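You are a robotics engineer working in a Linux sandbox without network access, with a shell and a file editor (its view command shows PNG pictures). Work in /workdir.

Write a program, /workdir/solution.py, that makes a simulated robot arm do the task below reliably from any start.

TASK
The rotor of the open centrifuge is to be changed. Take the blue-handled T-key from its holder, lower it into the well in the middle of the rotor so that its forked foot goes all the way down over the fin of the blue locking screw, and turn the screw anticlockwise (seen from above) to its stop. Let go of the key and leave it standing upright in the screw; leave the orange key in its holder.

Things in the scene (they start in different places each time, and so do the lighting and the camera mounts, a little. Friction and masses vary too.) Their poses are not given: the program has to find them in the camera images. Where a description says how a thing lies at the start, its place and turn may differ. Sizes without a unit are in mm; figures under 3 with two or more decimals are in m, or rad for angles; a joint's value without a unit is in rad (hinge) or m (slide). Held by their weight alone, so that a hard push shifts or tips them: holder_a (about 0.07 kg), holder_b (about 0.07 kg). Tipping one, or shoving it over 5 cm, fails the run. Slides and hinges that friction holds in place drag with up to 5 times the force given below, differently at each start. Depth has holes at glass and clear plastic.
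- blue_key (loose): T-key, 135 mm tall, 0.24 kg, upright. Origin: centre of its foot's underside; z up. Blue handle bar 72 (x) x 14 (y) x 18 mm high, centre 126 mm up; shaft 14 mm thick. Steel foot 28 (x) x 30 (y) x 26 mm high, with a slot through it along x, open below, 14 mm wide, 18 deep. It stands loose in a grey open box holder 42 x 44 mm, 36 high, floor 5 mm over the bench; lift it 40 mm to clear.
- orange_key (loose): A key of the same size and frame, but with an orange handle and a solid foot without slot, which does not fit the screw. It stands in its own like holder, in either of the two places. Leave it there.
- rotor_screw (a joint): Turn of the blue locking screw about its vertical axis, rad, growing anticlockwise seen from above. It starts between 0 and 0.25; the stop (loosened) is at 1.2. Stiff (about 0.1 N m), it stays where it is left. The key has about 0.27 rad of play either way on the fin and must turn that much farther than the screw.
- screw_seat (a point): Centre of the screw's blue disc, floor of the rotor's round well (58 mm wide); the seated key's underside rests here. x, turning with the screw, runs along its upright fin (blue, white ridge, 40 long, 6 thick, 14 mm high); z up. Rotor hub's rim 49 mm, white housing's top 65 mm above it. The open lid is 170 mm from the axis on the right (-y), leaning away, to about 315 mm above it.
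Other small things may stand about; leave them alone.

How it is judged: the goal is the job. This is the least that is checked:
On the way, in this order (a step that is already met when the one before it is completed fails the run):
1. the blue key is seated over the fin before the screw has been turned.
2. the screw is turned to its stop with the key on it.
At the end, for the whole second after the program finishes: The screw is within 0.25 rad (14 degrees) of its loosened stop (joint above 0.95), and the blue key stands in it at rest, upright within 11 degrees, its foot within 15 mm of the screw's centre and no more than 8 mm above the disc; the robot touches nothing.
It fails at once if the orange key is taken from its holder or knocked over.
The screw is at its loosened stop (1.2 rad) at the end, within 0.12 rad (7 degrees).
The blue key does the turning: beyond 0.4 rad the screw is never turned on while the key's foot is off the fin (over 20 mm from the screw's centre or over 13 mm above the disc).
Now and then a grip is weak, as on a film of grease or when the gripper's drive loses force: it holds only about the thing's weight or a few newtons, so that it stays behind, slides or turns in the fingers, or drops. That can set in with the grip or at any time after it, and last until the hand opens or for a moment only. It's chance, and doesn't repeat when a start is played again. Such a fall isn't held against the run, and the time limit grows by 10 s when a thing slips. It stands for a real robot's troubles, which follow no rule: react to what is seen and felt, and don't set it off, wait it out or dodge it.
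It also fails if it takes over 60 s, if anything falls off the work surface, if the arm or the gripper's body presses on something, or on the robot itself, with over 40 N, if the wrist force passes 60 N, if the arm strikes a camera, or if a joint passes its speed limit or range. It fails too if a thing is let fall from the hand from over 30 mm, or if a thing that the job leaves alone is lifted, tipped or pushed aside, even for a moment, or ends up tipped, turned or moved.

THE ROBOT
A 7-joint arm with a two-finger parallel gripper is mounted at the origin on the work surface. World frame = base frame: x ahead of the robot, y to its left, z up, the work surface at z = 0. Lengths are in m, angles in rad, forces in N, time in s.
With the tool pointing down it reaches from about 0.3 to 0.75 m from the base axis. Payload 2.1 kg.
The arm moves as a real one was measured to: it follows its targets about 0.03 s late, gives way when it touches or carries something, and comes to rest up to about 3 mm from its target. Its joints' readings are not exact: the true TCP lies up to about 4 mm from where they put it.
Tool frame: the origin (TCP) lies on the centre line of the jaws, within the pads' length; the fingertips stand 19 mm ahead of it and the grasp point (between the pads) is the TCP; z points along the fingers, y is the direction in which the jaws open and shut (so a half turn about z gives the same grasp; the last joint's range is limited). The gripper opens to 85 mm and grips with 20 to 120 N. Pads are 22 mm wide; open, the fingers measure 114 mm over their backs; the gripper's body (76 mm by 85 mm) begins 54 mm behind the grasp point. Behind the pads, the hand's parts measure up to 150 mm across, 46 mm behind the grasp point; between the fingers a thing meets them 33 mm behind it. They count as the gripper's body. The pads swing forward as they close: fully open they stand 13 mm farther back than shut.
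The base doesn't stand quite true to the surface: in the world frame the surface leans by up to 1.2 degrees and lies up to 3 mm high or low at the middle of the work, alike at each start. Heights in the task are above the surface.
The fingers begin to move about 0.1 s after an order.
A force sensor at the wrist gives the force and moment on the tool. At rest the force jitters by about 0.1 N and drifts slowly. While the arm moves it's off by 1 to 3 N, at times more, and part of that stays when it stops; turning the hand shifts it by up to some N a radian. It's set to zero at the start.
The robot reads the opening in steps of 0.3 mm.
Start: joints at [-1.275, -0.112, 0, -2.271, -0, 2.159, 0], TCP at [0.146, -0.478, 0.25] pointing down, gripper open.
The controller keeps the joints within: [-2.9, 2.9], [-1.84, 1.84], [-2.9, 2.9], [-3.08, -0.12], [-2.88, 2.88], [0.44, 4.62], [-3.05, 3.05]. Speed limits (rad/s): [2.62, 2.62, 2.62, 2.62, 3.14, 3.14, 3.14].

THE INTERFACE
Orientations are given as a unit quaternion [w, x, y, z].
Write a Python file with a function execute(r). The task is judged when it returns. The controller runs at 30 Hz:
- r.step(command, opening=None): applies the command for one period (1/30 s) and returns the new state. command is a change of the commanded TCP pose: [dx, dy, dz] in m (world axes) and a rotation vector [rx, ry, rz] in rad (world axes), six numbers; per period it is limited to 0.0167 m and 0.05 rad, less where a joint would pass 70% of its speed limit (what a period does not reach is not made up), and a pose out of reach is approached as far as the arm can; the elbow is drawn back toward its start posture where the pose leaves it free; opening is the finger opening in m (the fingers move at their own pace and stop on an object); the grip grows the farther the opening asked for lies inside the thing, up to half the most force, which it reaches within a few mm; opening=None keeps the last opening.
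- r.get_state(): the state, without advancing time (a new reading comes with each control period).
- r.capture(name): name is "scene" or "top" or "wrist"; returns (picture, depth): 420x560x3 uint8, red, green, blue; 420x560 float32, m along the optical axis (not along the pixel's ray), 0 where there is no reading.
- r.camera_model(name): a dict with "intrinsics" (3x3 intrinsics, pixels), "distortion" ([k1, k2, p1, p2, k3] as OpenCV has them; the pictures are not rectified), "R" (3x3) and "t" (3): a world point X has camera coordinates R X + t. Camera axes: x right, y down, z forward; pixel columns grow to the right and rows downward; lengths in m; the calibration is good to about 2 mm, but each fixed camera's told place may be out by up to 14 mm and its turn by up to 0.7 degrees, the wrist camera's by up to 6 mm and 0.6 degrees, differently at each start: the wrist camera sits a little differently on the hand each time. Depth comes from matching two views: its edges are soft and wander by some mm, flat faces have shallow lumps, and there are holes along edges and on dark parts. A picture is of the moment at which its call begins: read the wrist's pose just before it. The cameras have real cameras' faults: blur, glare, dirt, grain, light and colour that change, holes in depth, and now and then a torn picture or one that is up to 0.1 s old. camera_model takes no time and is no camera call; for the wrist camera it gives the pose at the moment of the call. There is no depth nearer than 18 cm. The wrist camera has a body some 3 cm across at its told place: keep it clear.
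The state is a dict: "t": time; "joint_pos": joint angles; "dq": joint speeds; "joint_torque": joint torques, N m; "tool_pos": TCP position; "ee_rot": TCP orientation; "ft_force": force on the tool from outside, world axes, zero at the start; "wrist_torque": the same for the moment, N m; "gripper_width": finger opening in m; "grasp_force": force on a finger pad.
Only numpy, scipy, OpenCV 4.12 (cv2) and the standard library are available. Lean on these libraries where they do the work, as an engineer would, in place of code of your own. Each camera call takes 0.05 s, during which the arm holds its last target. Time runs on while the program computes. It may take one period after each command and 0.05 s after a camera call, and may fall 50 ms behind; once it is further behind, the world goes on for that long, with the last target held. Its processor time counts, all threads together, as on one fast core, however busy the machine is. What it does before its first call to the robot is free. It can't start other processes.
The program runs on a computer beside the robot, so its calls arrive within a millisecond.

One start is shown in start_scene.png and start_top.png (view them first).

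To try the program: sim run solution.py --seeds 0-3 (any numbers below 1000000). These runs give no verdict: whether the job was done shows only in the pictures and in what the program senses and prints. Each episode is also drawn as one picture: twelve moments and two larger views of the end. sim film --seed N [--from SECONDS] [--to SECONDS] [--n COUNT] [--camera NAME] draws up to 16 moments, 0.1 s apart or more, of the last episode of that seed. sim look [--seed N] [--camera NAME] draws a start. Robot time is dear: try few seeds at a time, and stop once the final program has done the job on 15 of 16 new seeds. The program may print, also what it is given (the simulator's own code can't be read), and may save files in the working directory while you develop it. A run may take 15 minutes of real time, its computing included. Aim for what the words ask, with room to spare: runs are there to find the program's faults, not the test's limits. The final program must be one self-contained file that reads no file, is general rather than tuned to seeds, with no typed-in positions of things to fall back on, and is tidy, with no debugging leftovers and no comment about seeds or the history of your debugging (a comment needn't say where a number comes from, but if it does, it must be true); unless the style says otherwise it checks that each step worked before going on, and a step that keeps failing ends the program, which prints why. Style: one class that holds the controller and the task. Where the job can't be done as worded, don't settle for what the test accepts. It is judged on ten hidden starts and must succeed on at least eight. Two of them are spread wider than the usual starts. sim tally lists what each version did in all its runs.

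View /workdir/start_scene.png

View /workdir/start_top.png

```bash
cd /workdir; ls -la; sim --help; nproc; python3 -c "import cv2,scipy,numpy;print(cv2.__version__,scipy.__version__,numpy.__version__)"
```

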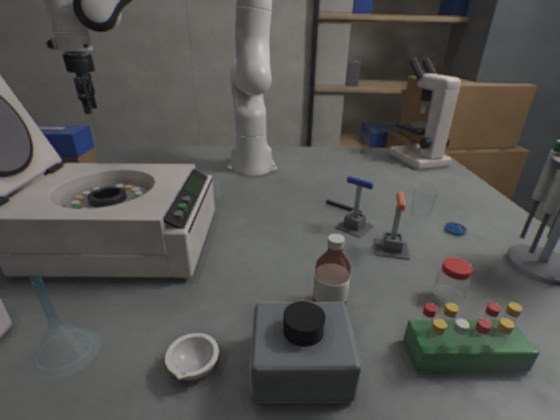

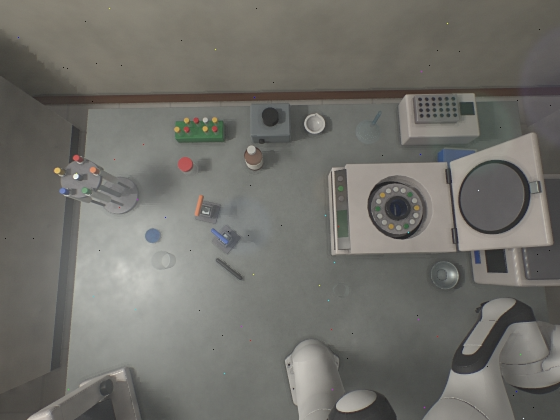

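```text
total 536
drwxr-xr-x  3 agent agent   4096 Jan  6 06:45 .
drwxr-xr-x 23 root  root    4096 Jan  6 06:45 ..
drwxr-xr-x  2 agent agent   4096 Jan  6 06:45 pics
-rw-r--r--  1 agent agent 281659 Jan  1  1970 start_scene.png
-rw-r--r--  1 agent agent 252507 Jan  1  1970 start_top.png
usage: sim [-h] {run,look,film,tally} ...

positional arguments:
  {run,look,film,tally}

options:
  -h, --help            show this help message and exit
4
4.12.0 1.16.1 2.3.5
```

```bash
cd /workdir; sim run --help; sim look --help; sim film --help; mkdir -p d; cat > probe0.py <<'E'
import numpy as np, cv2, pickle, time
def execute(r):
    np.set_printoptions(precision=4,suppress=True)
    s=r.get_state(); print(s)
    out={}
    for n in ['scene','top','wrist']:
        m=r.camera_model(n); p,d=r.capture(n); out[n]=(m,p,d); print(n,m, -np.array(m['R']).T@m['t'])
    pickle.dump((s,out),open('d/start_%d.pkl'%(time.time()*1000),'wb'))
E
sim run probe0.py --seeds 0-3; ls d pics
```

```text
usage: sim run [-h] [--seeds SEEDS] [--film] program

positional arguments:
  program

options:
  -h, --help     show this help message and exit
  --seeds SEEDS
  --film
usage: sim look [-h] [--seed SEED] [--camera CAMERA]

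options:
  -h, --help       show this help message and exit
  --seed SEED
  --camera CAMERA
usage: sim film [-h] [--seed SEED] [--from START] [--to STOP] [--n N]
                [--camera CAMERA]

options:
  -h, --help       show this help message and exit
  --seed SEED
  --from START
  --to STOP
  --n N
  --camera CAMERA
seed 0: ran (1.45 s)
  peaks (forces smoothed over 0.04 s; joint_speed as a share of its limit): {'wrist_N': 0.04, 'joint_speed': 0.0}
  printed:
    {'t': 0.0, 'joint_pos': array([-1.275 , -0.1119,  0.    , -2.2727, -0.0001,  2.1596,  0.    ]), 'dq': array([-0.0007, -0.0007, -0.0007, -0.0003,  0.0004,  0.0014,  0.0002]), 'joint_torque': array([  0.1444, -27.4163,   0.0647,  23.6028,   0.6667,   2.5929,
             0.1013]), 'tool_pos': array([ 0.1456, -0.4777,  0.2496]), 'ee_rot': array([-0.0003,  0.8036, -0.5952, -0.0005]), 'ft_force': array([0., 0., 0.]), 'wrist_torque': array([-0.0023, -0.0015, -0.0034]), 'grasp_force': 0.0, 'gripper_width': 0.08544600000000001}
    scene {'intrinsics': array([[341.8625,   0.    , 283.56  ],
           [  0.    , 341.3812, 212.1163],
           [  0.    ,   0.    ,   1.    ]]), 'distortion': array([-0.0551,  0.0623, -0.0006,  0.0009, -0.0206]), 'R': array([[-0.0159,  0.9999,  0.0053],
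           [ 0.4944,  0.0125, -0.8692],
           [-0.8691, -0.0112, -0.4945]]), 't': array([-0.0839, -0.1781,  1.2661])} [1.1871 0.1003 0.4717]
    top {'intrinsics': array([[334.1625,   0.    , 284.925 ],
           [  0.    , 334.1625, 211.5125],
           [  0.    ,   0.    ,   1.    ]]), 'distortion': array([0., 0., 0., 0., 0.]), 'R': array([[-0.013 , -0.9999,  0.0076],
           [-0.987 ,  0.0116, -0.1605],
           [ 0.1604, -0.0096, -0.987 ]]), 't': array([0.0837, 0.5199, 1.1402])} [0.3314 0.0887 1.2082]
    wrist {'intrinsics': array([[343.595 ,   0.    , 286.4213],
           [  0.    , 343.1575, 212.9825],
           [  0.    ,   0.    ,   1.    ]]), 'distortion': array([-0.0549,  0.0611, -0.    ,  0.001 , -0.0206]), 'R': array([[ 0.9567,  0.291 , -0.0006],
           [ 0.278 , -0.9134,  0.2974],
           [ 0.086 , -0.2847, -0.9548]]), 't': array([-0.0027, -0.5157,  0.231 ])} [ 0.1261 -0.4045  0.3739]
seed 1: ran (1.45 s)
  peaks (forces smoothed over 0.04 s; joint_speed as a share of its limit): {'wrist_N': 0.04, 'joint_speed': 0.0}
  printed:
    {'t': 0.0, 'joint_pos': array([-1.275 , -0.1119,  0.    , -2.2727, -0.0001,  2.1596, -0.    ]), 'dq': array([-0.0006, -0.0004,  0.0008,  0.0004,  0.0005,  0.0008,  0.0004]), 'joint_torque': array([  0.1455, -27.4087,   0.0683,  23.6119,   0.6734,   2.5958,
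             0.1011]), 'tool_pos': array([ 0.1456, -0.4777,  0.2496]), 'ee_rot': array([-0.0003,  0.8036, -0.5952, -0.0005]), 'ft_force': array([0., 0., 0.]), 'wrist_torque': array([ 0.0034, -0.0078,  0.0023]), 'grasp_force': 0.0, 'gripper_width': 0.08544600000000001}
    scene {'intrinsics': array([[341.8625,   0.    , 283.56  ],
           [  0.    , 341.3812, 212.1163],
           [  0.    ,   0.    ,   1.    ]]), 'distortion': array([-0.0551,  0.0623, -0.0006,  0.0009, -0.0206]), 'R': array([[ 0.0238,  0.9997,  0.0055],
           [ 0.4661, -0.0062, -0.8847],
           [-0.8844,  0.0236, -0.4661]]), 't': array([-0.1116, -0.1789,  1.2518])} [1.1932 0.081  0.4258]
    top {'intrinsics': array([[334.1625,   0.    , 284.925 ],
           [  0.    , 334.1625, 211.5125],
           [  0.    ,   0.    ,   1.    ]]), 'distortion': array([0., 0., 0., 0., 0.]), 'R': array([[-0.0196, -0.9998, -0.003 ],
           [-0.9853,  0.0199, -0.1695],
           [ 0.1695, -0.0003, -0.9855]]), 't': array([0.112 , 0.5048, 1.1537])} [0.304  0.1023 1.2229]
    wrist {'intrinsics': array([[343.595 ,   0.    , 286.4213],
           [  0.    , 343.1575, 212.9825],
           [  0.    ,   0.    ,   1.    ]]), 'distortion': array([-0.0549,  0.0611, -0.    ,  0.001 , -0.0206]), 'R': array([[ 0.9567,  0.291 , -0.0006],
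           [ 0.278 , -0.9134,  0.2974],
           [ 0.086 , -0.2847, -0.9548]]), 't': array([-0.0027, -0.5157,  0.231 ])} [ 0.1261 -0.4045  0.3739]
seed 2: ran (1.45 s)
  peaks (forces smoothed over 0.04 s; joint_speed as a share of its limit): {'wrist_N': 0.04, 'joint_speed': 0.0}
  printed:
    {'t': 0.0, 'joint_pos': array([-1.275 , -0.1119,  0.    , -2.2727, -0.0001,  2.1596,  0.    ]), 'dq': array([ 0.0006, -0.0001,  0.0004, -0.0009,  0.0004,  0.0004,  0.0002]), 'joint_torque': array([  0.1443, -27.4157,   0.057 ,  23.6028,   0.6687,   2.5934,
             0.0931]), 'tool_pos': array([ 0.1456, -0.4777,  0.2496]), 'ee_rot': array([-0.0003,  0.8036, -0.5952, -0.0005]), 'ft_force': array([0., 0., 0.]), 'wrist_torque': array([ 0.0009,  0.0045, -0.0024]), 'grasp_force': 0.0, 'gripper_width': 0.08544600000000001}
    scene {'intrinsics': array([[341.8625,   0.    , 283.56  ],
           [  0.    , 341.3812, 212.1163],
           [  0.    ,   0.    ,   1.    ]]), 'distortion': array([-0.0551,  0.0623, -0.0006,  0.0009, -0.0206]), 'R': array([[-0.0333,  0.9992, -0.0207],
           [ 0.4869, -0.0018, -0.8735],
           [-0.8728, -0.0392, -0.4865]]), 't': array([-0.0633, -0.1934,  1.2737])} [1.2038 0.1128 0.4494]
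    top {'intrinsics': array([[334.1625,   0.    , 284.925 ],
           [  0.    , 334.1625, 211.5125],
           [  0.    ,   0.    ,   1.    ]]), 'distortion': array([0., 0., 0., 0., 0.]), 'R': array([[ 0.0132, -0.9994,  0.0317],
           [-0.9857, -0.0184, -0.1678],
           [ 0.1682, -0.0291, -0.9853]]), 't': array([0.072 , 0.5275, 1.1679])} [0.3225 0.1156 1.237 ]
    wrist {'intrinsics': array([[343.595 ,   0.    , 286.4213],
           [  0.    , 343.1575, 212.9825],
           [  0.    ,   0.    ,   1.    ]]), 'distortion': array([-0.0549,  0.0611, -0.    ,  0.001 , -0.0206]), 'R': array([[ 0.9567,  0.291 , -0.0006],
           [ 0.278 , -0.9134,  0.2974],
           [ 0.086 , -0.2847, -0.9548]]), 't': array([-0.0028, -0.5157,  0.231 ])} [ 0.1261 -0.4045  0.3739]
seed 3: ran (1.45 s)
  peaks (forces smoothed over 0.04 s; joint_speed as a share of its limit): {'wrist_N': 0.04, 'joint_speed': 0.0}
  printed:
    {'t': 0.0, 'joint_pos': array([-1.275 , -0.1119, -0.    , -2.2727, -0.0001,  2.1596,  0.    ]), 'dq': array([ 0.0002,  0.0001, -0.0002, -0.0007, -0.    , -0.0003,  0.0001]), 'joint_torque': array([  0.152 , -27.4125,   0.061 ,  23.5958,   0.6685,   2.5978,
             0.1027]), 'tool_pos': array([ 0.1456, -0.4777,  0.2496]), 'ee_rot': array([-0.0003,  0.8036, -0.5952, -0.0005]), 'ft_force': array([0., 0., 0.]), 'wrist_torque': array([-0.0023, -0.0031, -0.0048]), 'grasp_force': 0.0, 'gripper_width': 0.08544600000000001}
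    scene {'intrinsics': array([[341.8625,   0.    , 283.56  ],
           [  0.    , 341.3812, 212.1163],
           [  0.    ,   0.    ,   1.    ]]), 'distortion': array([-0.0551,  0.0623, -0.0006,  0.0009, -0.0206]), 'R': array([[-0.0172,  0.9997, -0.0154],
           [ 0.4911, -0.0049, -0.8711],
           [-0.8709, -0.0225, -0.4909]]), 't': array([-0.0715, -0.1985,  1.2738])} [1.2056 0.0992 0.4513]
    top {'intrinsics': array([[334.1625,   0.    , 284.925 ],
           [  0.    , 334.1625, 211.5125],
           [  0.    ,   0.    ,   1.    ]]), 'distortion': array([0., 0., 0., 0., 0.]), 'R': array([[ 0.0235, -0.9997,  0.0038],
           [-0.9906, -0.0238, -0.1347],
           [ 0.1347, -0.0006, -0.9909]]), 't': array([0.0867, 0.5003, 1.18  ])} [0.3346 0.0993 1.2362]
    wrist {'intrinsics': array([[343.595 ,   0.    , 286.4213],
           [  0.    , 343.1575, 212.9825],
           [  0.    ,   0.    ,   1.    ]]), 'distortion': array([-0.0549,  0.0611, -0.    ,  0.001 , -0.0206]), 'R': array([[ 0.9567,  0.291 , -0.0006],
           [ 0.278 , -0.9134,  0.2974],
           [ 0.086 , -0.2847, -0.9548]]), 't': array([-0.0027, -0.5157,  0.231 ])} [ 0.1261 -0.4045  0.3739]
4 run
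d:
start_1799217965351.pkl
start_1799217965786.pkl
start_1799217965885.pkl
start_1799217966326.pkl

pics:
```

```bash
cd /workdir; cat > v0.py <<'E'
import pickle,glob,numpy as np,cv2
from scipy.spatial.transform import Rotation as Ro
np.set_printoptions(precision=4,suppress=True)
rows=[]
for f in sorted(glob.glob('d/start_*')):
    s,o=pickle.load(open(f,'rb'))
    m,p,d=o['top']
    dd=cv2.applyColorMap(np.clip((d-0.85)/0.45*255,0,255).astype(np.uint8),cv2.COLORMAP_TURBO)
    rows.append(np.hstack([p[...,::-1],dd,o['scene'][1][...,::-1]]))
    q=s['ee_rot'];R=Ro.from_quat(q,scalar_first=True).as_matrix()
    m=o['wrist'][0]
print(R, R.T@m['R'].T, R.T@(-m['R'].T@m['t']-s['tool_pos']))
cv2.imwrite('pics/a.png',np.vstack(rows))
cv2.imwrite('pics/b.png',o['wrist'][1][...,::-1])
E
python3 v0.py
```

View /workdir/pics/a.png

View /workdir/pics/b.png

```text
[[ 0.2915 -0.9566 -0.0004]
 [-0.9566 -0.2915  0.0012]
 [-0.0012  0.0001 -1.    ]] [[ 0.0006  0.9544  0.2986]
 [-1.      0.0004  0.0007]
 [ 0.0005 -0.2986  0.9544]] [-0.0758 -0.0027 -0.1242]
```

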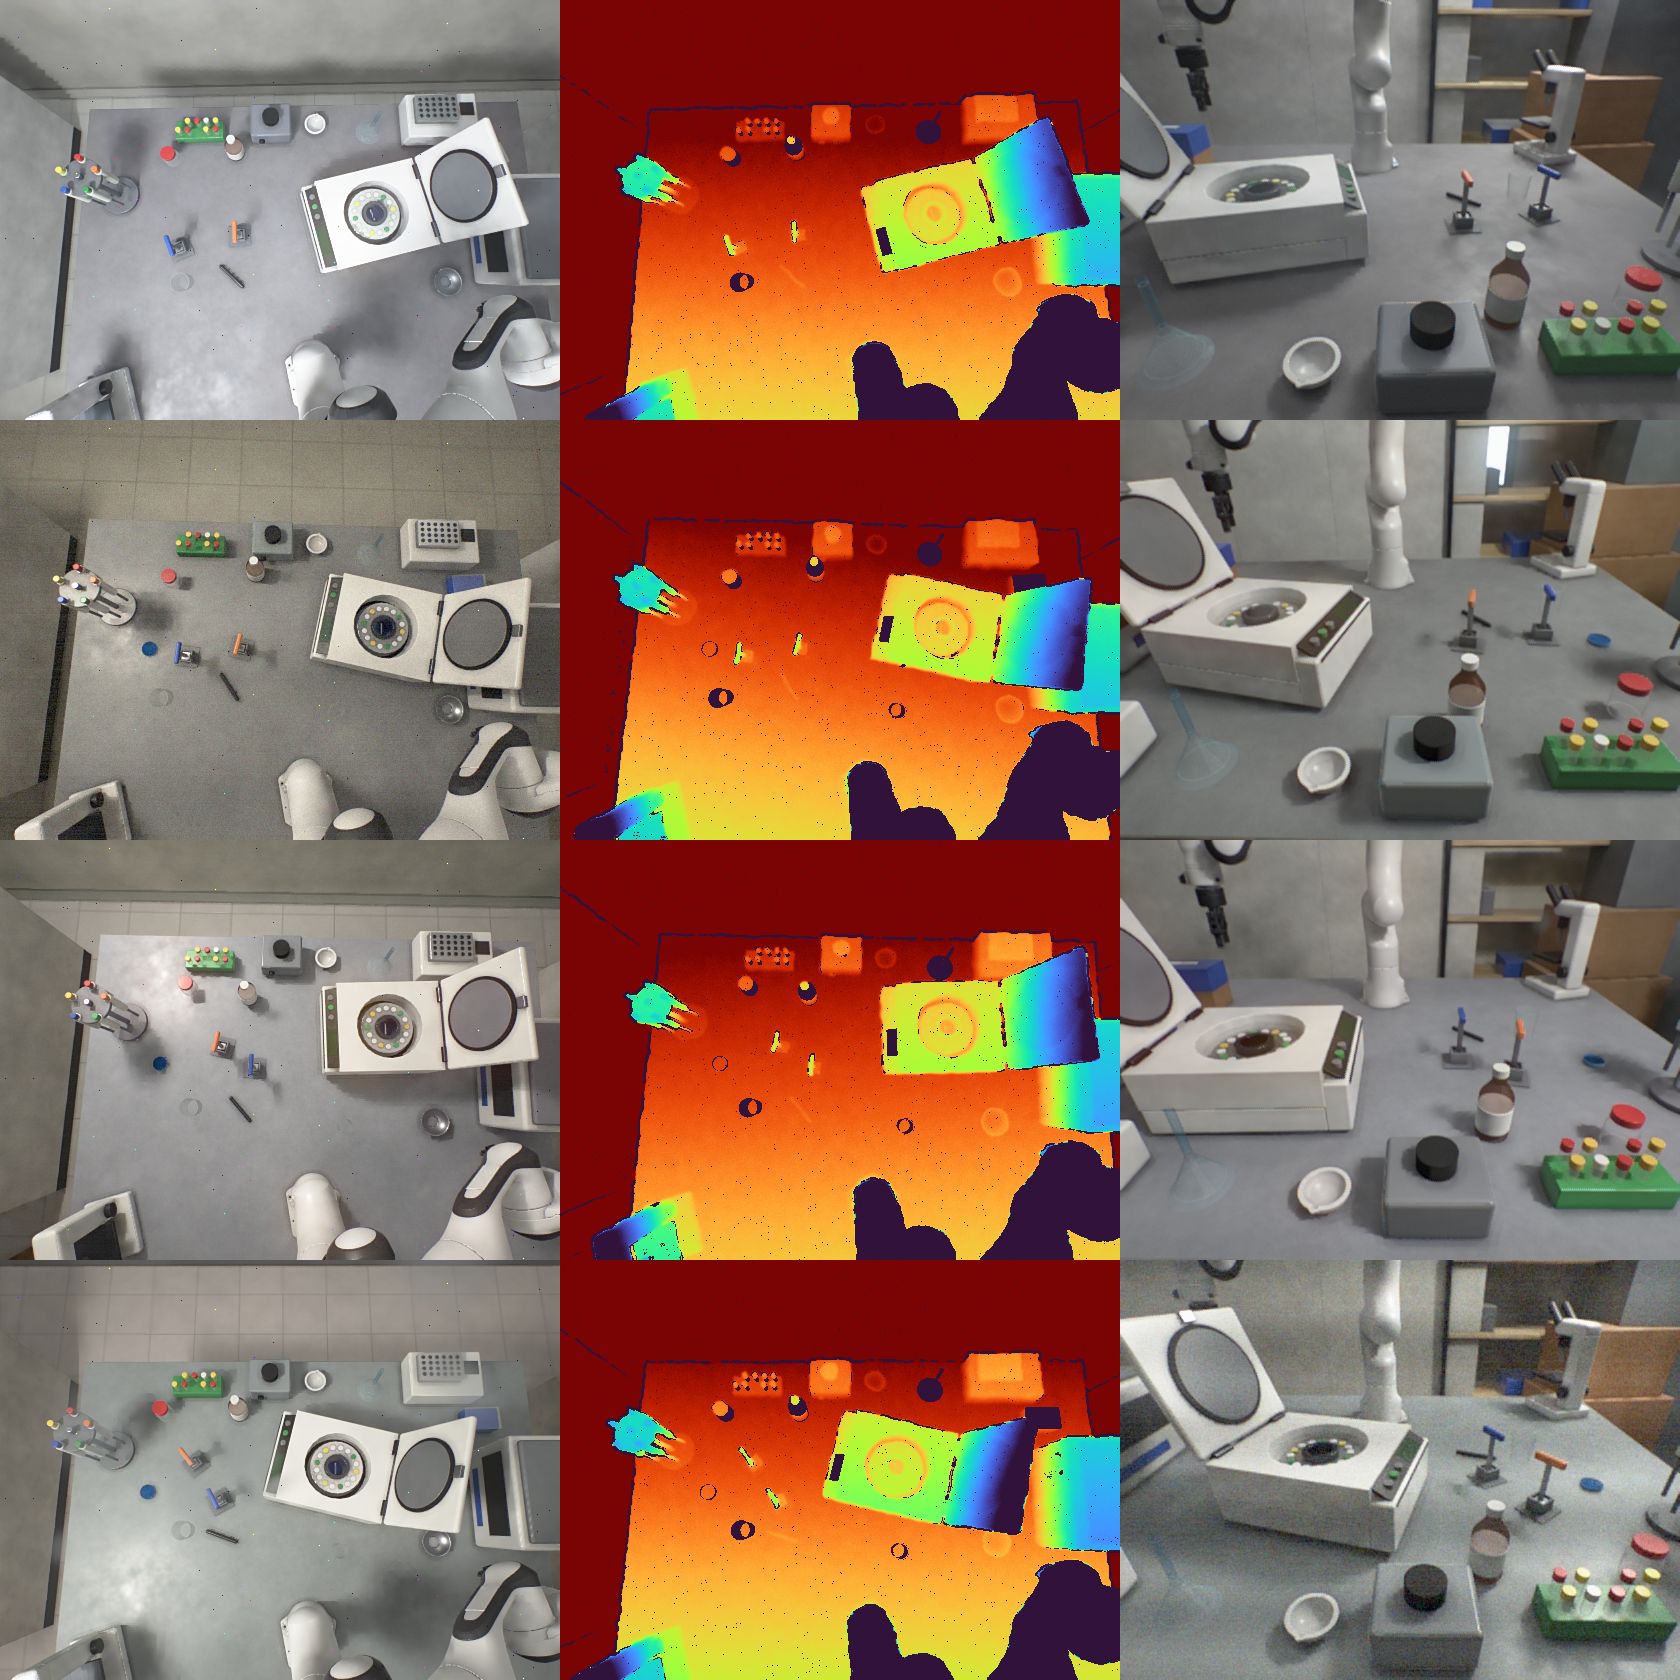

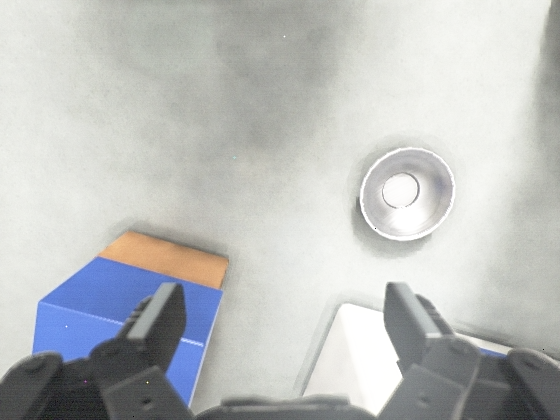

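```bash
cd /workdir; cat > lib.py <<'E'
import pickle,glob,numpy as np,cv2
from scipy.spatial.transform import Rotation as Ro
np.set_printoptions(precision=4,suppress=True,linewidth=150)
def rays(m):
    u,v=np.meshgrid(np.arange(560.),np.arange(420.))
    n=cv2.undistortPoints(np.stack([u,v],-1).reshape(-1,1,2),m['intrinsics'],m['distortion']).reshape(420,560,2)
    return np.dstack([n,np.ones((420,560))])
def cloud(m,d):
    return (rays(m)*d[...,None]-m['t'])@m['R']
def ortho(m,img,c,z,half,res):
    g=np.arange(-half,half,res)+res/2
    X,Y=np.meshgrid(c[0]-g,c[1]-g,indexing='ij')
    P=np.stack([X,Y,np.full_like(X,z)],-1).reshape(-1,3)
    uv=cv2.projectPoints(P,cv2.Rodrigues(m['R'])[0],m['t'],m['intrinsics'],m['distortion'])[0].reshape(len(g),len(g),2).astype(np.float32)
    return cv2.remap(img,uv[...,0],uv[...,1],cv2.INTER_LINEAR)
def cm(z,a,b): return cv2.applyColorMap(np.clip((z-a)/(b-a)*255,0,255).astype(np.uint8),cv2.COLORMAP_TURBO)
E
cat > v1.py <<'E'
from lib import *
rows=[]
for f in sorted(glob.glob('d/start_*')):
    s,o=pickle.load(open(f,'rb'))
    m,p,d=o['top']
    P=cloud(m,d); z=np.where(d>0,P[...,2],0).astype(np.float32)
    r=[]
    for c in [(0.52,-0.2),(0.45,0.3)]:
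      r+=[ortho(m,p[...,::-1].copy(),c,0.13,0.2,0.001),cm(ortho(m,z,c,0.13,0.2,0.001),0,0.2)]
    rows.append(np.hstack(r))
    k=(P[...,0]>0.3)&(P[...,0]<0.7)&(abs(P[...,1]+0.2)<0.2)&(d>0)
    h,e=np.histogram(z[k],np.arange(-0.02,0.2,0.005));print(e[np.argsort(-h)[:5]])
cv2.imwrite('pics/a.png',np.vstack(rows))
E
python3 v1.py
```

View /workdir/pics/a.png

```text
[ 0.135  0.14   0.105  0.13  -0.015]
[0.155 0.16  0.005 0.01  0.125]
[0.155 0.01  0.16  0.005 0.13 ]
[0.15  0.12  0.    0.145 0.115]
```

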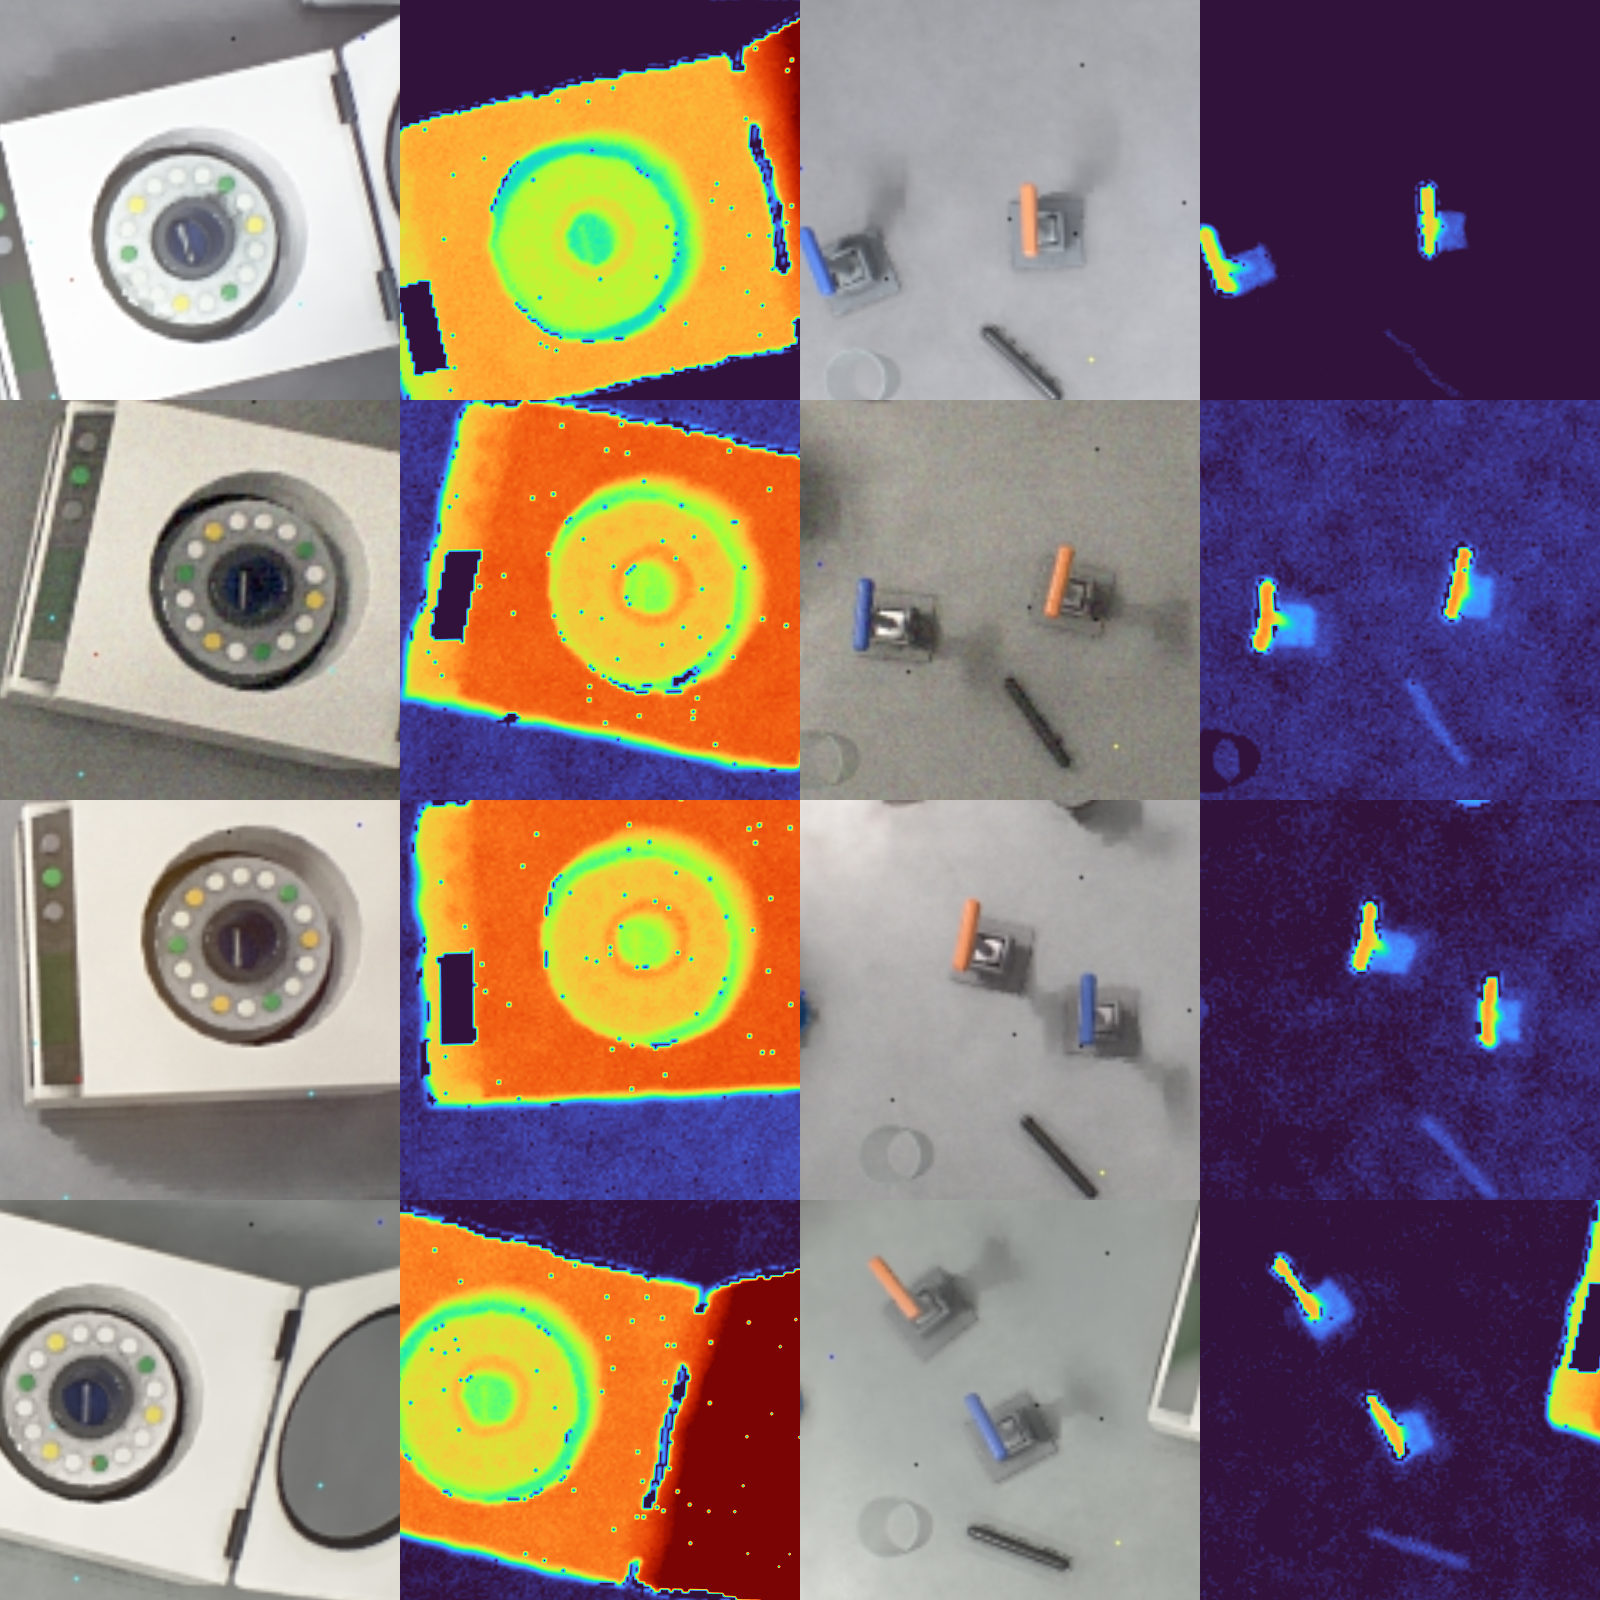

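```bash
cd /workdir; cat > v2.py <<'E'
from lib import *
from scipy.optimize import least_squares
def coarse(m,p,d):
    P=cloud(m,d); ok=d>0
    k=ok&(P[...,0]>0.15)&(P[...,0]<0.8)&(abs(P[...,1])<0.6)&(abs(P[...,2])<0.05)
    Q=P[k][::10];A=np.c_[Q[:,:2],np.ones(len(Q))]
    c=least_squares(lambda c:A@c-Q[:,2],np.zeros(3),loss='cauchy',f_scale=0.003).x
    H=P[...,2]-P[...,:2]@c[:2]-c[2]
    h=np.where(ok,H,0).astype(np.float32); h=cv2.medianBlur(h,3)
    res=0.003;ce=(0.5,0.0);half=0.6
    O=ortho(m,h,ce,0.135+c@[0.5,-0.2,1],half,res)
    g=np.arange(-42,43)*res; rr=np.hypot(*np.meshgrid(g,g))
    T=np.interp(rr,[0,.024,.034,.042,.05,.085,.092,.1,.112],[.09,.09,.134,.134,.122,.122,.095,.095,.15]).astype(np.float32)
    S=cv2.matchTemplate(O,T,cv2.TM_SQDIFF)/T.size
    i,j=np.unravel_index(S.argmin(),S.shape)
    rot=np.array([ce[0]+half-(i+42.5)*res,ce[1]+half-(j+42.5)*res])
    f=p.astype(np.float32); blue=(f[...,2]-np.maximum(f[...,0],f[...,1]))/(f.sum(-1)/3+10)
    k=ok&(H>0.105)&(H<0.16)&(blue>0.2)
    n,L=cv2.connectedComponents(k.astype(np.uint8))
    keys=[]
    for l in range(1,n):
        Q=P[L==l]
        if len(Q)<15: continue
        w,v=np.linalg.eigh(np.cov(Q[:,:2].T))
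        keys.append((Q.mean(0),np.sqrt(12*w),np.arctan(v[1,1]/v[0,1]),len(Q)))
    return c,rot,np.sqrt(S.min()),keys
if __name__=='__main__':
  for f in sorted(glob.glob('d/start_*')):
    s,o=pickle.load(open(f,'rb'))
    print(coarse(*o['top']))
E
python3 v2.py
(cat lib.py; sed -n '2,/^if __name/p' v2.py | grep -v '^if __name'; cat <<'E'
import time
def down(y): return Ro.from_euler('z',y)*Ro.from_euler('x',np.pi)
def execute(r):
    s=r.get_state(); log=[];shots=[]
    C={'p':s['tool_pos'].copy(),'R':Ro.from_quat(s['ee_rot'],scalar_first=True)}
    def step(p,R,o=None):
        s=r.step(np.r_[p-C['p'],(R*C['R'].inv()).as_rotvec()],o);C['p']=p;C['R']=R;log.append((s,p,R.as_quat()));return s
    def move(p,R,v=0.3,w=1.2,o=None,wait=8):
        p=np.array(p,float);p0,R0=C['p'],C['R'];rv=(R*R0.inv()).as_rotvec()
        n=int(30*max(0.4,1.57*np.linalg.norm(p-p0)/v,1.57*np.linalg.norm(rv)/w))
        for i in range(1,n+1):
            a=.5-.5*np.cos(np.pi*i/n);step(p0+a*(p-p0),Ro.from_rotvec(a*rv)*R0,o)
        for i in range(wait): s=step(p,R)
        s=r.get_state()
        print(round(s['t'],2),s['tool_pos']-p,(Ro.from_quat(s['ee_rot'],scalar_first=True)*R.inv()).as_rotvec(),s['ft_force'],s['wrist_torque'],s['gripper_width'],s['grasp_force'])
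    def shot(tag):
        s=r.get_state();m=r.camera_model('wrist');p,d=r.capture('wrist');shots.append((tag,s,m,p,d))
    m=r.camera_model('top');top=(m,*r.capture('top'))
    c,rot,_,keys=coarse(*top);print(c,rot,keys)
    key=min(keys,key=lambda k:abs(k[1][1]-0.072))
    move([0.2,-0.35,0.45],down(-1.0),wait=0)
    move([rot[0]-0.03,rot[1],0.42],down(-0.3),wait=0)
    for y in [-0.8,0,0.8,1.57]:
        move([rot[0]+0.04*np.cos(y),rot[1]+0.04*np.sin(y),0.23],down(y));shot('rotor')
    k=key[0];y=key[2]
    move([k[0],k[1],0.30],down(y),wait=0)
    move([k[0]+0.04*np.cos(y),k[1]+0.04*np.sin(y),0.22],down(y));shot('key')
    move([k[0],k[1],0.22],down(y));shot('key')
    _,s,m,p,d=shots[-1];P=cloud(m,d);f=p.astype(float);blue=(f[...,2]-np.maximum(f[...,0],f[...,1]))/(f.sum(-1)/3+10)
    kk=(d>0)&(blue>0.2)&(np.linalg.norm(P-k,axis=-1)<0.06)&(P[...,2]>0.11)
    Q=P[kk];w,v=np.linalg.eigh(np.cov(Q[:,:2].T));k=Q.mean(0);y=np.arctan(v[1,1]/v[0,1]);print(k,y,len(Q))
    move([k[0],k[1],0.17],down(y),o=0.05);shot('key')
    move([k[0],k[1],0.118],down(y),v=0.1);shot('key')
    move([k[0],k[1],0.118],down(y),o=0.0,wait=20);shot('grip')
    move([k[0],k[1],0.2],down(y),v=0.1);shot('held')
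    move([k[0],k[1],0.3],down(y));shot('held')
    move([rot[0]+0.04,rot[1],0.3],down(0));shot('held')
    move([rot[0],rot[1],0.29],down(0));shot('held')
    pickle.dump((top,shots,log),open('d/p1_%d.pkl'%(time.time()*1000),'wb'))
E
) > probe1.py; sim run probe1.py --seeds 0-2
```

```text
(array([-0.0068,  0.0035, -0.0075]), array([ 0.4835, -0.1935]), np.float32(0.008198843), [(array([0.3884, 0.4866, 0.1211]), array([0.0154, 0.0693]), np.float64(0.43155878018053456), 88)])
(array([ 0.0008, -0.0041,  0.0086]), array([ 0.5315, -0.2475]), np.float32(0.010316609), [(array([ 0.5407, -0.2722,  0.1325]), array([0.0118, 0.0463]), np.float64(0.35803996374086), 47), (array([0.432 , 0.4335, 0.1375]), array([0.018, 0.069]), np.float64(-0.10139267863540626), 77)])
(array([-0.0057, -0.0142,  0.0102]), array([ 0.5765, -0.2415]), np.float32(0.0084937615), [(array([0.4384, 0.2111, 0.1356]), array([0.0115, 0.0636]), np.float64(-0.06476752626977178), 66)])
(array([-0.0073, -0.0045,  0.005 ]), array([ 0.5195, -0.0885]), np.float32(0.0080451025), [(array([0.4243, 0.3123, 0.1328]), array([0.0115, 0.0659]), np.float64(0.5327536601221559), 63)])
seed 0: ran (22.21 s, 0.11 s of it while the program computed)
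  peaks (forces smoothed over 0.04 s; joint_speed as a share of its limit): {'wrist_N': 6.74, 'joint_speed': 0.43}
  printed:
    [-0.0076 -0.0046  0.0052] [ 0.5195 -0.0885] [(array([0.4229, 0.3125, 0.1309]), array([0.0119, 0.0678]), np.float64(0.5565442882115508), 68)]
    1.43 [ 0.0002 -0.0007  0.001 ] [-0.0047  0.0017 -0.0018] [-0.1063  0.6455  0.4728] [ 0.063   0.0067 -0.0033] 0.08544600000000001 0.0
    3.46 [ 0.      0.0004 -0.0007] [ 0.0008 -0.0002  0.0004] [-0.5453  0.3675 -0.0557] [0.0689 0.0483 0.0132] 0.08544600000000001 0.0
    4.76 [ 0.0004 -0.0008  0.    ] [-0.0007 -0.0017  0.0001] [-0.502   0.0073 -0.2925] [0.028  0.0405 0.0037] 0.08544600000000001 0.0
    6.11 [-0.0003 -0.0012 -0.0002] [-0.003  -0.0029 -0.002 ] [-1.0514 -0.4431  0.0328] [0.0054 0.1097 0.0082] 0.08544600000000001 0.0
    7.46 [ 0.0007 -0.0015 -0.0001] [-0.0023  0.0004 -0.0019] [-1.0281 -1.1489 -0.0033] [-0.0579  0.1359  0.005 ] 0.08544600000000001 0.0
    8.78 [ 0.0008 -0.0013  0.0001] [-0.0016  0.0001 -0.0016] [-0.2346 -1.6921 -0.133 ] [-0.1206  0.1049  0.0084] 0.08544600000000001 0.0
    10.79 [-0.0006 -0.     -0.0001] [ 0.0028 -0.0023  0.0005] [-1.6423 -0.5547  0.1046] [0.0237 0.1502 0.0096] 0.08544600000000001 0.0
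    11.53 [-0.0004 -0.0009  0.0037] [-0.0016 -0.0036  0.0007] [-1.4537 -0.6112  0.6269] [0.0008 0.1574 0.0041] 0.08544600000000001 0.0
    12.24 [ 0.0008 -0.002  -0.0009] [-0.0019 -0.0003 -0.0026] [-0.6985 -0.8629 -0.4468] [-0.0227  0.1141  0.0091] 0.08544600000000001 0.0
    [0.4137 0.3131 0.1392] 0.49726730548617465 2126
    12.96 [ 0.0006 -0.0011  0.002 ] [ 0.0002 -0.0024 -0.001 ] [-1.0098 -0.8972  0.5558] [-0.0204  0.1461  0.0079] 0.04991400000000001 0.0
    14.07 [ 0.0002 -0.0012 -0.0005] [ 0.0002  0.0006 -0.0001] [-1.1618 -0.7443  0.1251] [-0.0191  0.1435  0.0152] 0.04991400000000001 0.0
    15.19 [ 0.0004 -0.0015 -0.0005] [-0.0021 -0.0014 -0.0018] [-1.1616 -0.8537  0.3731] [-0.0334  0.1671  0.0238] 0.013254000000000002 58.554673455655575
    16.77 [ 0.0005 -0.0016 -0.0014] [-0.0023 -0.0026 -0.002 ] [-1.0511 -0.8489 -2.7114] [-0.0197  0.1365  0.0045] 0.013254000000000002 58.29606397077441
    17.59 [ 0.0008 -0.0012 -0.004 ] [-0.0032  0.0002 -0.0024] [-1.2904 -0.7418 -3.3124] [-0.0366  0.1777  0.0092] 0.013254000000000002 58.345043789595366
    20.14 [-0.0001 -0.001  -0.002 ] [-0.0026 -0.0007  0.0002] [-1.0351 -0.4649 -2.4006] [0.0258 0.097  0.014 ] 0.013254000000000002 58.3305330388248
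    20.86 [-0.     -0.0005 -0.0023] [-0.0007  0.0015  0.0004] [-0.7234 -0.3812 -2.8999] [0.0357 0.0478 0.017 ] 0.013254000000000002 58.33699068054557
seed 1: ran (24.45 s, 0.12 s of it while the program computed)
  peaks (forces smoothed over 0.04 s; joint_speed as a share of its limit): {'wrist_N': 6.79, 'joint_speed': 0.38}
  printed:
    [-0.0066  0.0036 -0.0076] [ 0.4835 -0.1935] [(array([0.3871, 0.4867, 0.1208]), array([0.0156, 0.0702]), np.float64(0.4093972185442979), 83)]
    1.43 [ 0.0002 -0.0007  0.001 ] [-0.0047  0.0017 -0.0018] [0.7874 0.9339 0.5446] [ 0.0752 -0.008   0.0005] 0.08544600000000001 0.0
    3.0 [ 0.0006  0.0006 -0.0008] [ 0.0004 -0.0003 -0.0005] [ 0.6748  0.9855 -0.1124] [ 0.0788 -0.013   0.0066] 0.08544600000000001 0.0
    4.3 [ 0.0004 -0.0008  0.    ] [-0.0007 -0.0019 -0.0002] [ 0.1738  0.3602 -0.2357] [0.0264 0.0211 0.014 ] 0.08544600000000001 0.0
    5.65 [-0.0004 -0.0012 -0.0002] [-0.0033 -0.0004 -0.0018] [ 0.1635  0.6862 -0.0946] [0.0284 0.0707 0.0056] 0.08544600000000001 0.0
    7.0 [ 0.0005 -0.0015 -0.0001] [-0.0022  0.0008 -0.0017] [-0.0033  1.0879 -0.0322] [-0.0067  0.0974  0.0093] 0.08544600000000001 0.0
    8.32 [ 0.0007 -0.0013  0.0001] [-0.0013  0.0004 -0.0014] [-0.5711  1.0839 -0.0522] [-0.0422  0.0934  0.009 ] 0.08544600000000001 0.0
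    11.77 [-0.0001 -0.0009 -0.0003] [ 0.0025 -0.001   0.0004] [0.1261 1.2304 0.0996] [0.0389 0.1085 0.0206] 0.08544600000000001 0.0
    12.5 [-0.0007 -0.0009  0.004 ] [-0.0011 -0.0032 -0.0019] [-0.4668  1.407   1.4937] [0.0399 0.1329 0.0196] 0.08544600000000001 0.0
    13.22 [ 0.0015 -0.0025 -0.0012] [-0.0019 -0.0009 -0.0025] [0.6464 0.3699 0.1161] [-0.0266  0.0635  0.0048] 0.08544600000000001 0.0
    [0.4    0.4648 0.1377] 0.37120978381353775 2221
    13.93 [-0.0003 -0.0005  0.0025] [-0.0003 -0.003  -0.0009] [-0.1992  1.4463  0.5445] [0.0572 0.1236 0.0138] 0.04991400000000001 0.0
    15.05 [ 0.0004 -0.0014 -0.0006] [-0.0018 -0.0012 -0.0019] [-0.0277  1.0647  0.1026] [0.0253 0.0908 0.0157] 0.04991400000000001 0.0
    16.17 [ 0.0002 -0.0012 -0.0006] [-0.0015 -0.0009 -0.0019] [-0.057   1.2667  0.0603] [0.1302 0.1627 0.0149] 0.013254000000000002 58.91476540127769
    17.75 [ 0.0006 -0.0015 -0.0016] [-0.0014 -0.0023 -0.0021] [ 0.258   0.8472 -2.5315] [0.0199 0.1045 0.0156] 0.013254000000000002 58.6566817027051
    18.57 [ 0.001  -0.001  -0.0046] [-0.0032 -0.0002 -0.0024] [-0.1751  0.6766 -2.9588] [-0.017   0.1209  0.0179] 0.013254000000000002 58.60398674849421
    22.38 [-0.0003 -0.0009 -0.0018] [-0.0032 -0.0005 -0.0007] [ 0.2358  0.6737 -2.4272] [0.0297 0.0574 0.0196] 0.013254000000000002 58.58844231348485
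    23.1 [ 0.0001 -0.0002 -0.0022] [-0.0022  0.0024  0.0007] [ 0.4284  1.1862 -3.1906] [ 0.061  -0.0009  0.008 ] 0.013254000000000002 58.60170952859335
seed 2: ran (24.67 s, 0.11 s of it while the program computed)
  peaks (forces smoothed over 0.04 s; joint_speed as a share of its limit): {'wrist_N': 7.1, 'joint_speed': 0.42}
  printed:
    [ 0.0008 -0.0042  0.0087] [ 0.5315 -0.2475] [(array([ 0.5441, -0.2708,  0.1294]), array([0.0136, 0.0514]), np.float64(0.4748602250988708), 46), (array([0.4336, 0.4326, 0.1388]), array([0.0159, 0.0652]), np.float64(-0.05665069087673266), 74)]
    1.43 [ 0.0002 -0.0007  0.001 ] [-0.0047  0.0017 -0.0018] [0.2349 0.2059 0.4758] [ 0.0662 -0.008   0.0066] 0.08544600000000001 0.0
    3.09 [ 0.0013  0.0002 -0.0012] [-0.0002 -0.003  -0.0019] [ 0.8412  0.567  -0.1028] [ 0.0591 -0.0153 -0.0048] 0.08544600000000001 0.0
    4.39 [ 0.0002 -0.0011 -0.    ] [-0.0026 -0.0009 -0.0004] [ 0.0339 -0.0219 -0.1311] [ 0.0233  0.037  -0.0006] 0.08544600000000001 0.0
    5.74 [ 0.0004 -0.0015 -0.0006] [-0.0023  0.0003 -0.0019] [-0.0139  0.1147  0.0889] [ 0.0187  0.0696 -0.0029] 0.08544600000000001 0.0
    7.09 [ 0.0006 -0.0014 -0.0003] [-0.0016  0.0005 -0.0019] [-0.1625  0.1431  0.0059] [-0.0241  0.1034 -0.0069] 0.08544600000000001 0.0
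    8.41 [ 0.0007 -0.0012 -0.0001] [-0.0012  0.0005 -0.0017] [-0.1028  0.2258  0.0829] [-0.0494  0.0878  0.0029] 0.08544600000000001 0.0
    11.86 [-0.0004 -0.0007 -0.0003] [ 0.0025 -0.0006  0.0003] [0.0373 0.3484 0.1247] [0.0607 0.0817 0.0004] 0.08544600000000001 0.0
    12.59 [-0.0008 -0.0006  0.0037] [-0.0015 -0.0028 -0.0017] [-0.369   0.2921  0.767 ] [ 0.0768  0.079  -0.0072] 0.08544600000000001 0.0
    13.31 [ 0.0015 -0.0031 -0.0008] [-0.002  -0.0005 -0.0025] [ 0.3879 -0.0295 -0.1941] [-0.0148  0.0375 -0.0065] 0.08544600000000001 0.0
    [0.4251 0.4337 0.1373] -0.09270653383601625 2139
    14.03 [ 0.0008 -0.0015  0.0024] [-0.001  -0.003  -0.0022] [-0.1243  0.1219  0.4741] [ 0.0243  0.0753 -0.0039] 0.04991400000000001 0.0
    15.14 [ 0.0003 -0.0014 -0.0006] [-0.0021 -0.0008 -0.002 ] [0.0226 0.2945 0.2141] [ 0.0241  0.0678 -0.0007] 0.04991400000000001 0.0
    16.26 [ 0.0004 -0.0015 -0.0006] [-0.0024 -0.0007 -0.002 ] [-0.0651  0.1779  0.1708] [ 0.0086  0.0587 -0.0038] 0.013254000000000002 58.74289691448212
    17.84 [ 0.0004 -0.0014 -0.0017] [-0.0019 -0.0018 -0.0022] [-0.0221  0.2166 -2.8691] [ 0.0346  0.0694 -0.0016] 0.013254000000000002 58.380618151277304
    18.66 [ 0.0009 -0.001  -0.0047] [-0.0035  0.0004 -0.0025] [-0.053  -0.0543 -3.3582] [ 0.0007  0.0955 -0.0058] 0.013254000000000002 58.425245862454176
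    22.61 [ 0.0003 -0.0006 -0.0025] [ 0.0007 -0.0013  0.    ] [-0.1566 -0.0014 -2.761 ] [ 0.0137  0.0566 -0.0028] 0.013254000000000002 58.431507144123316
    23.32 [ 0.0005  0.0005 -0.0024] [0.0015 0.0001 0.0003] [ 0.157   0.6079 -3.2246] [ 0.0484  0.0197 -0.0033] 0.013254000000000002 58.4109160490334
seed 0 drawn, picture: /workdir/pics/film_7_0.png
seed 1 drawn, picture: /workdir/pics/film_7_1.png
seed 2 drawn, picture: /workdir/pics/film_7_2.png
3 run
```

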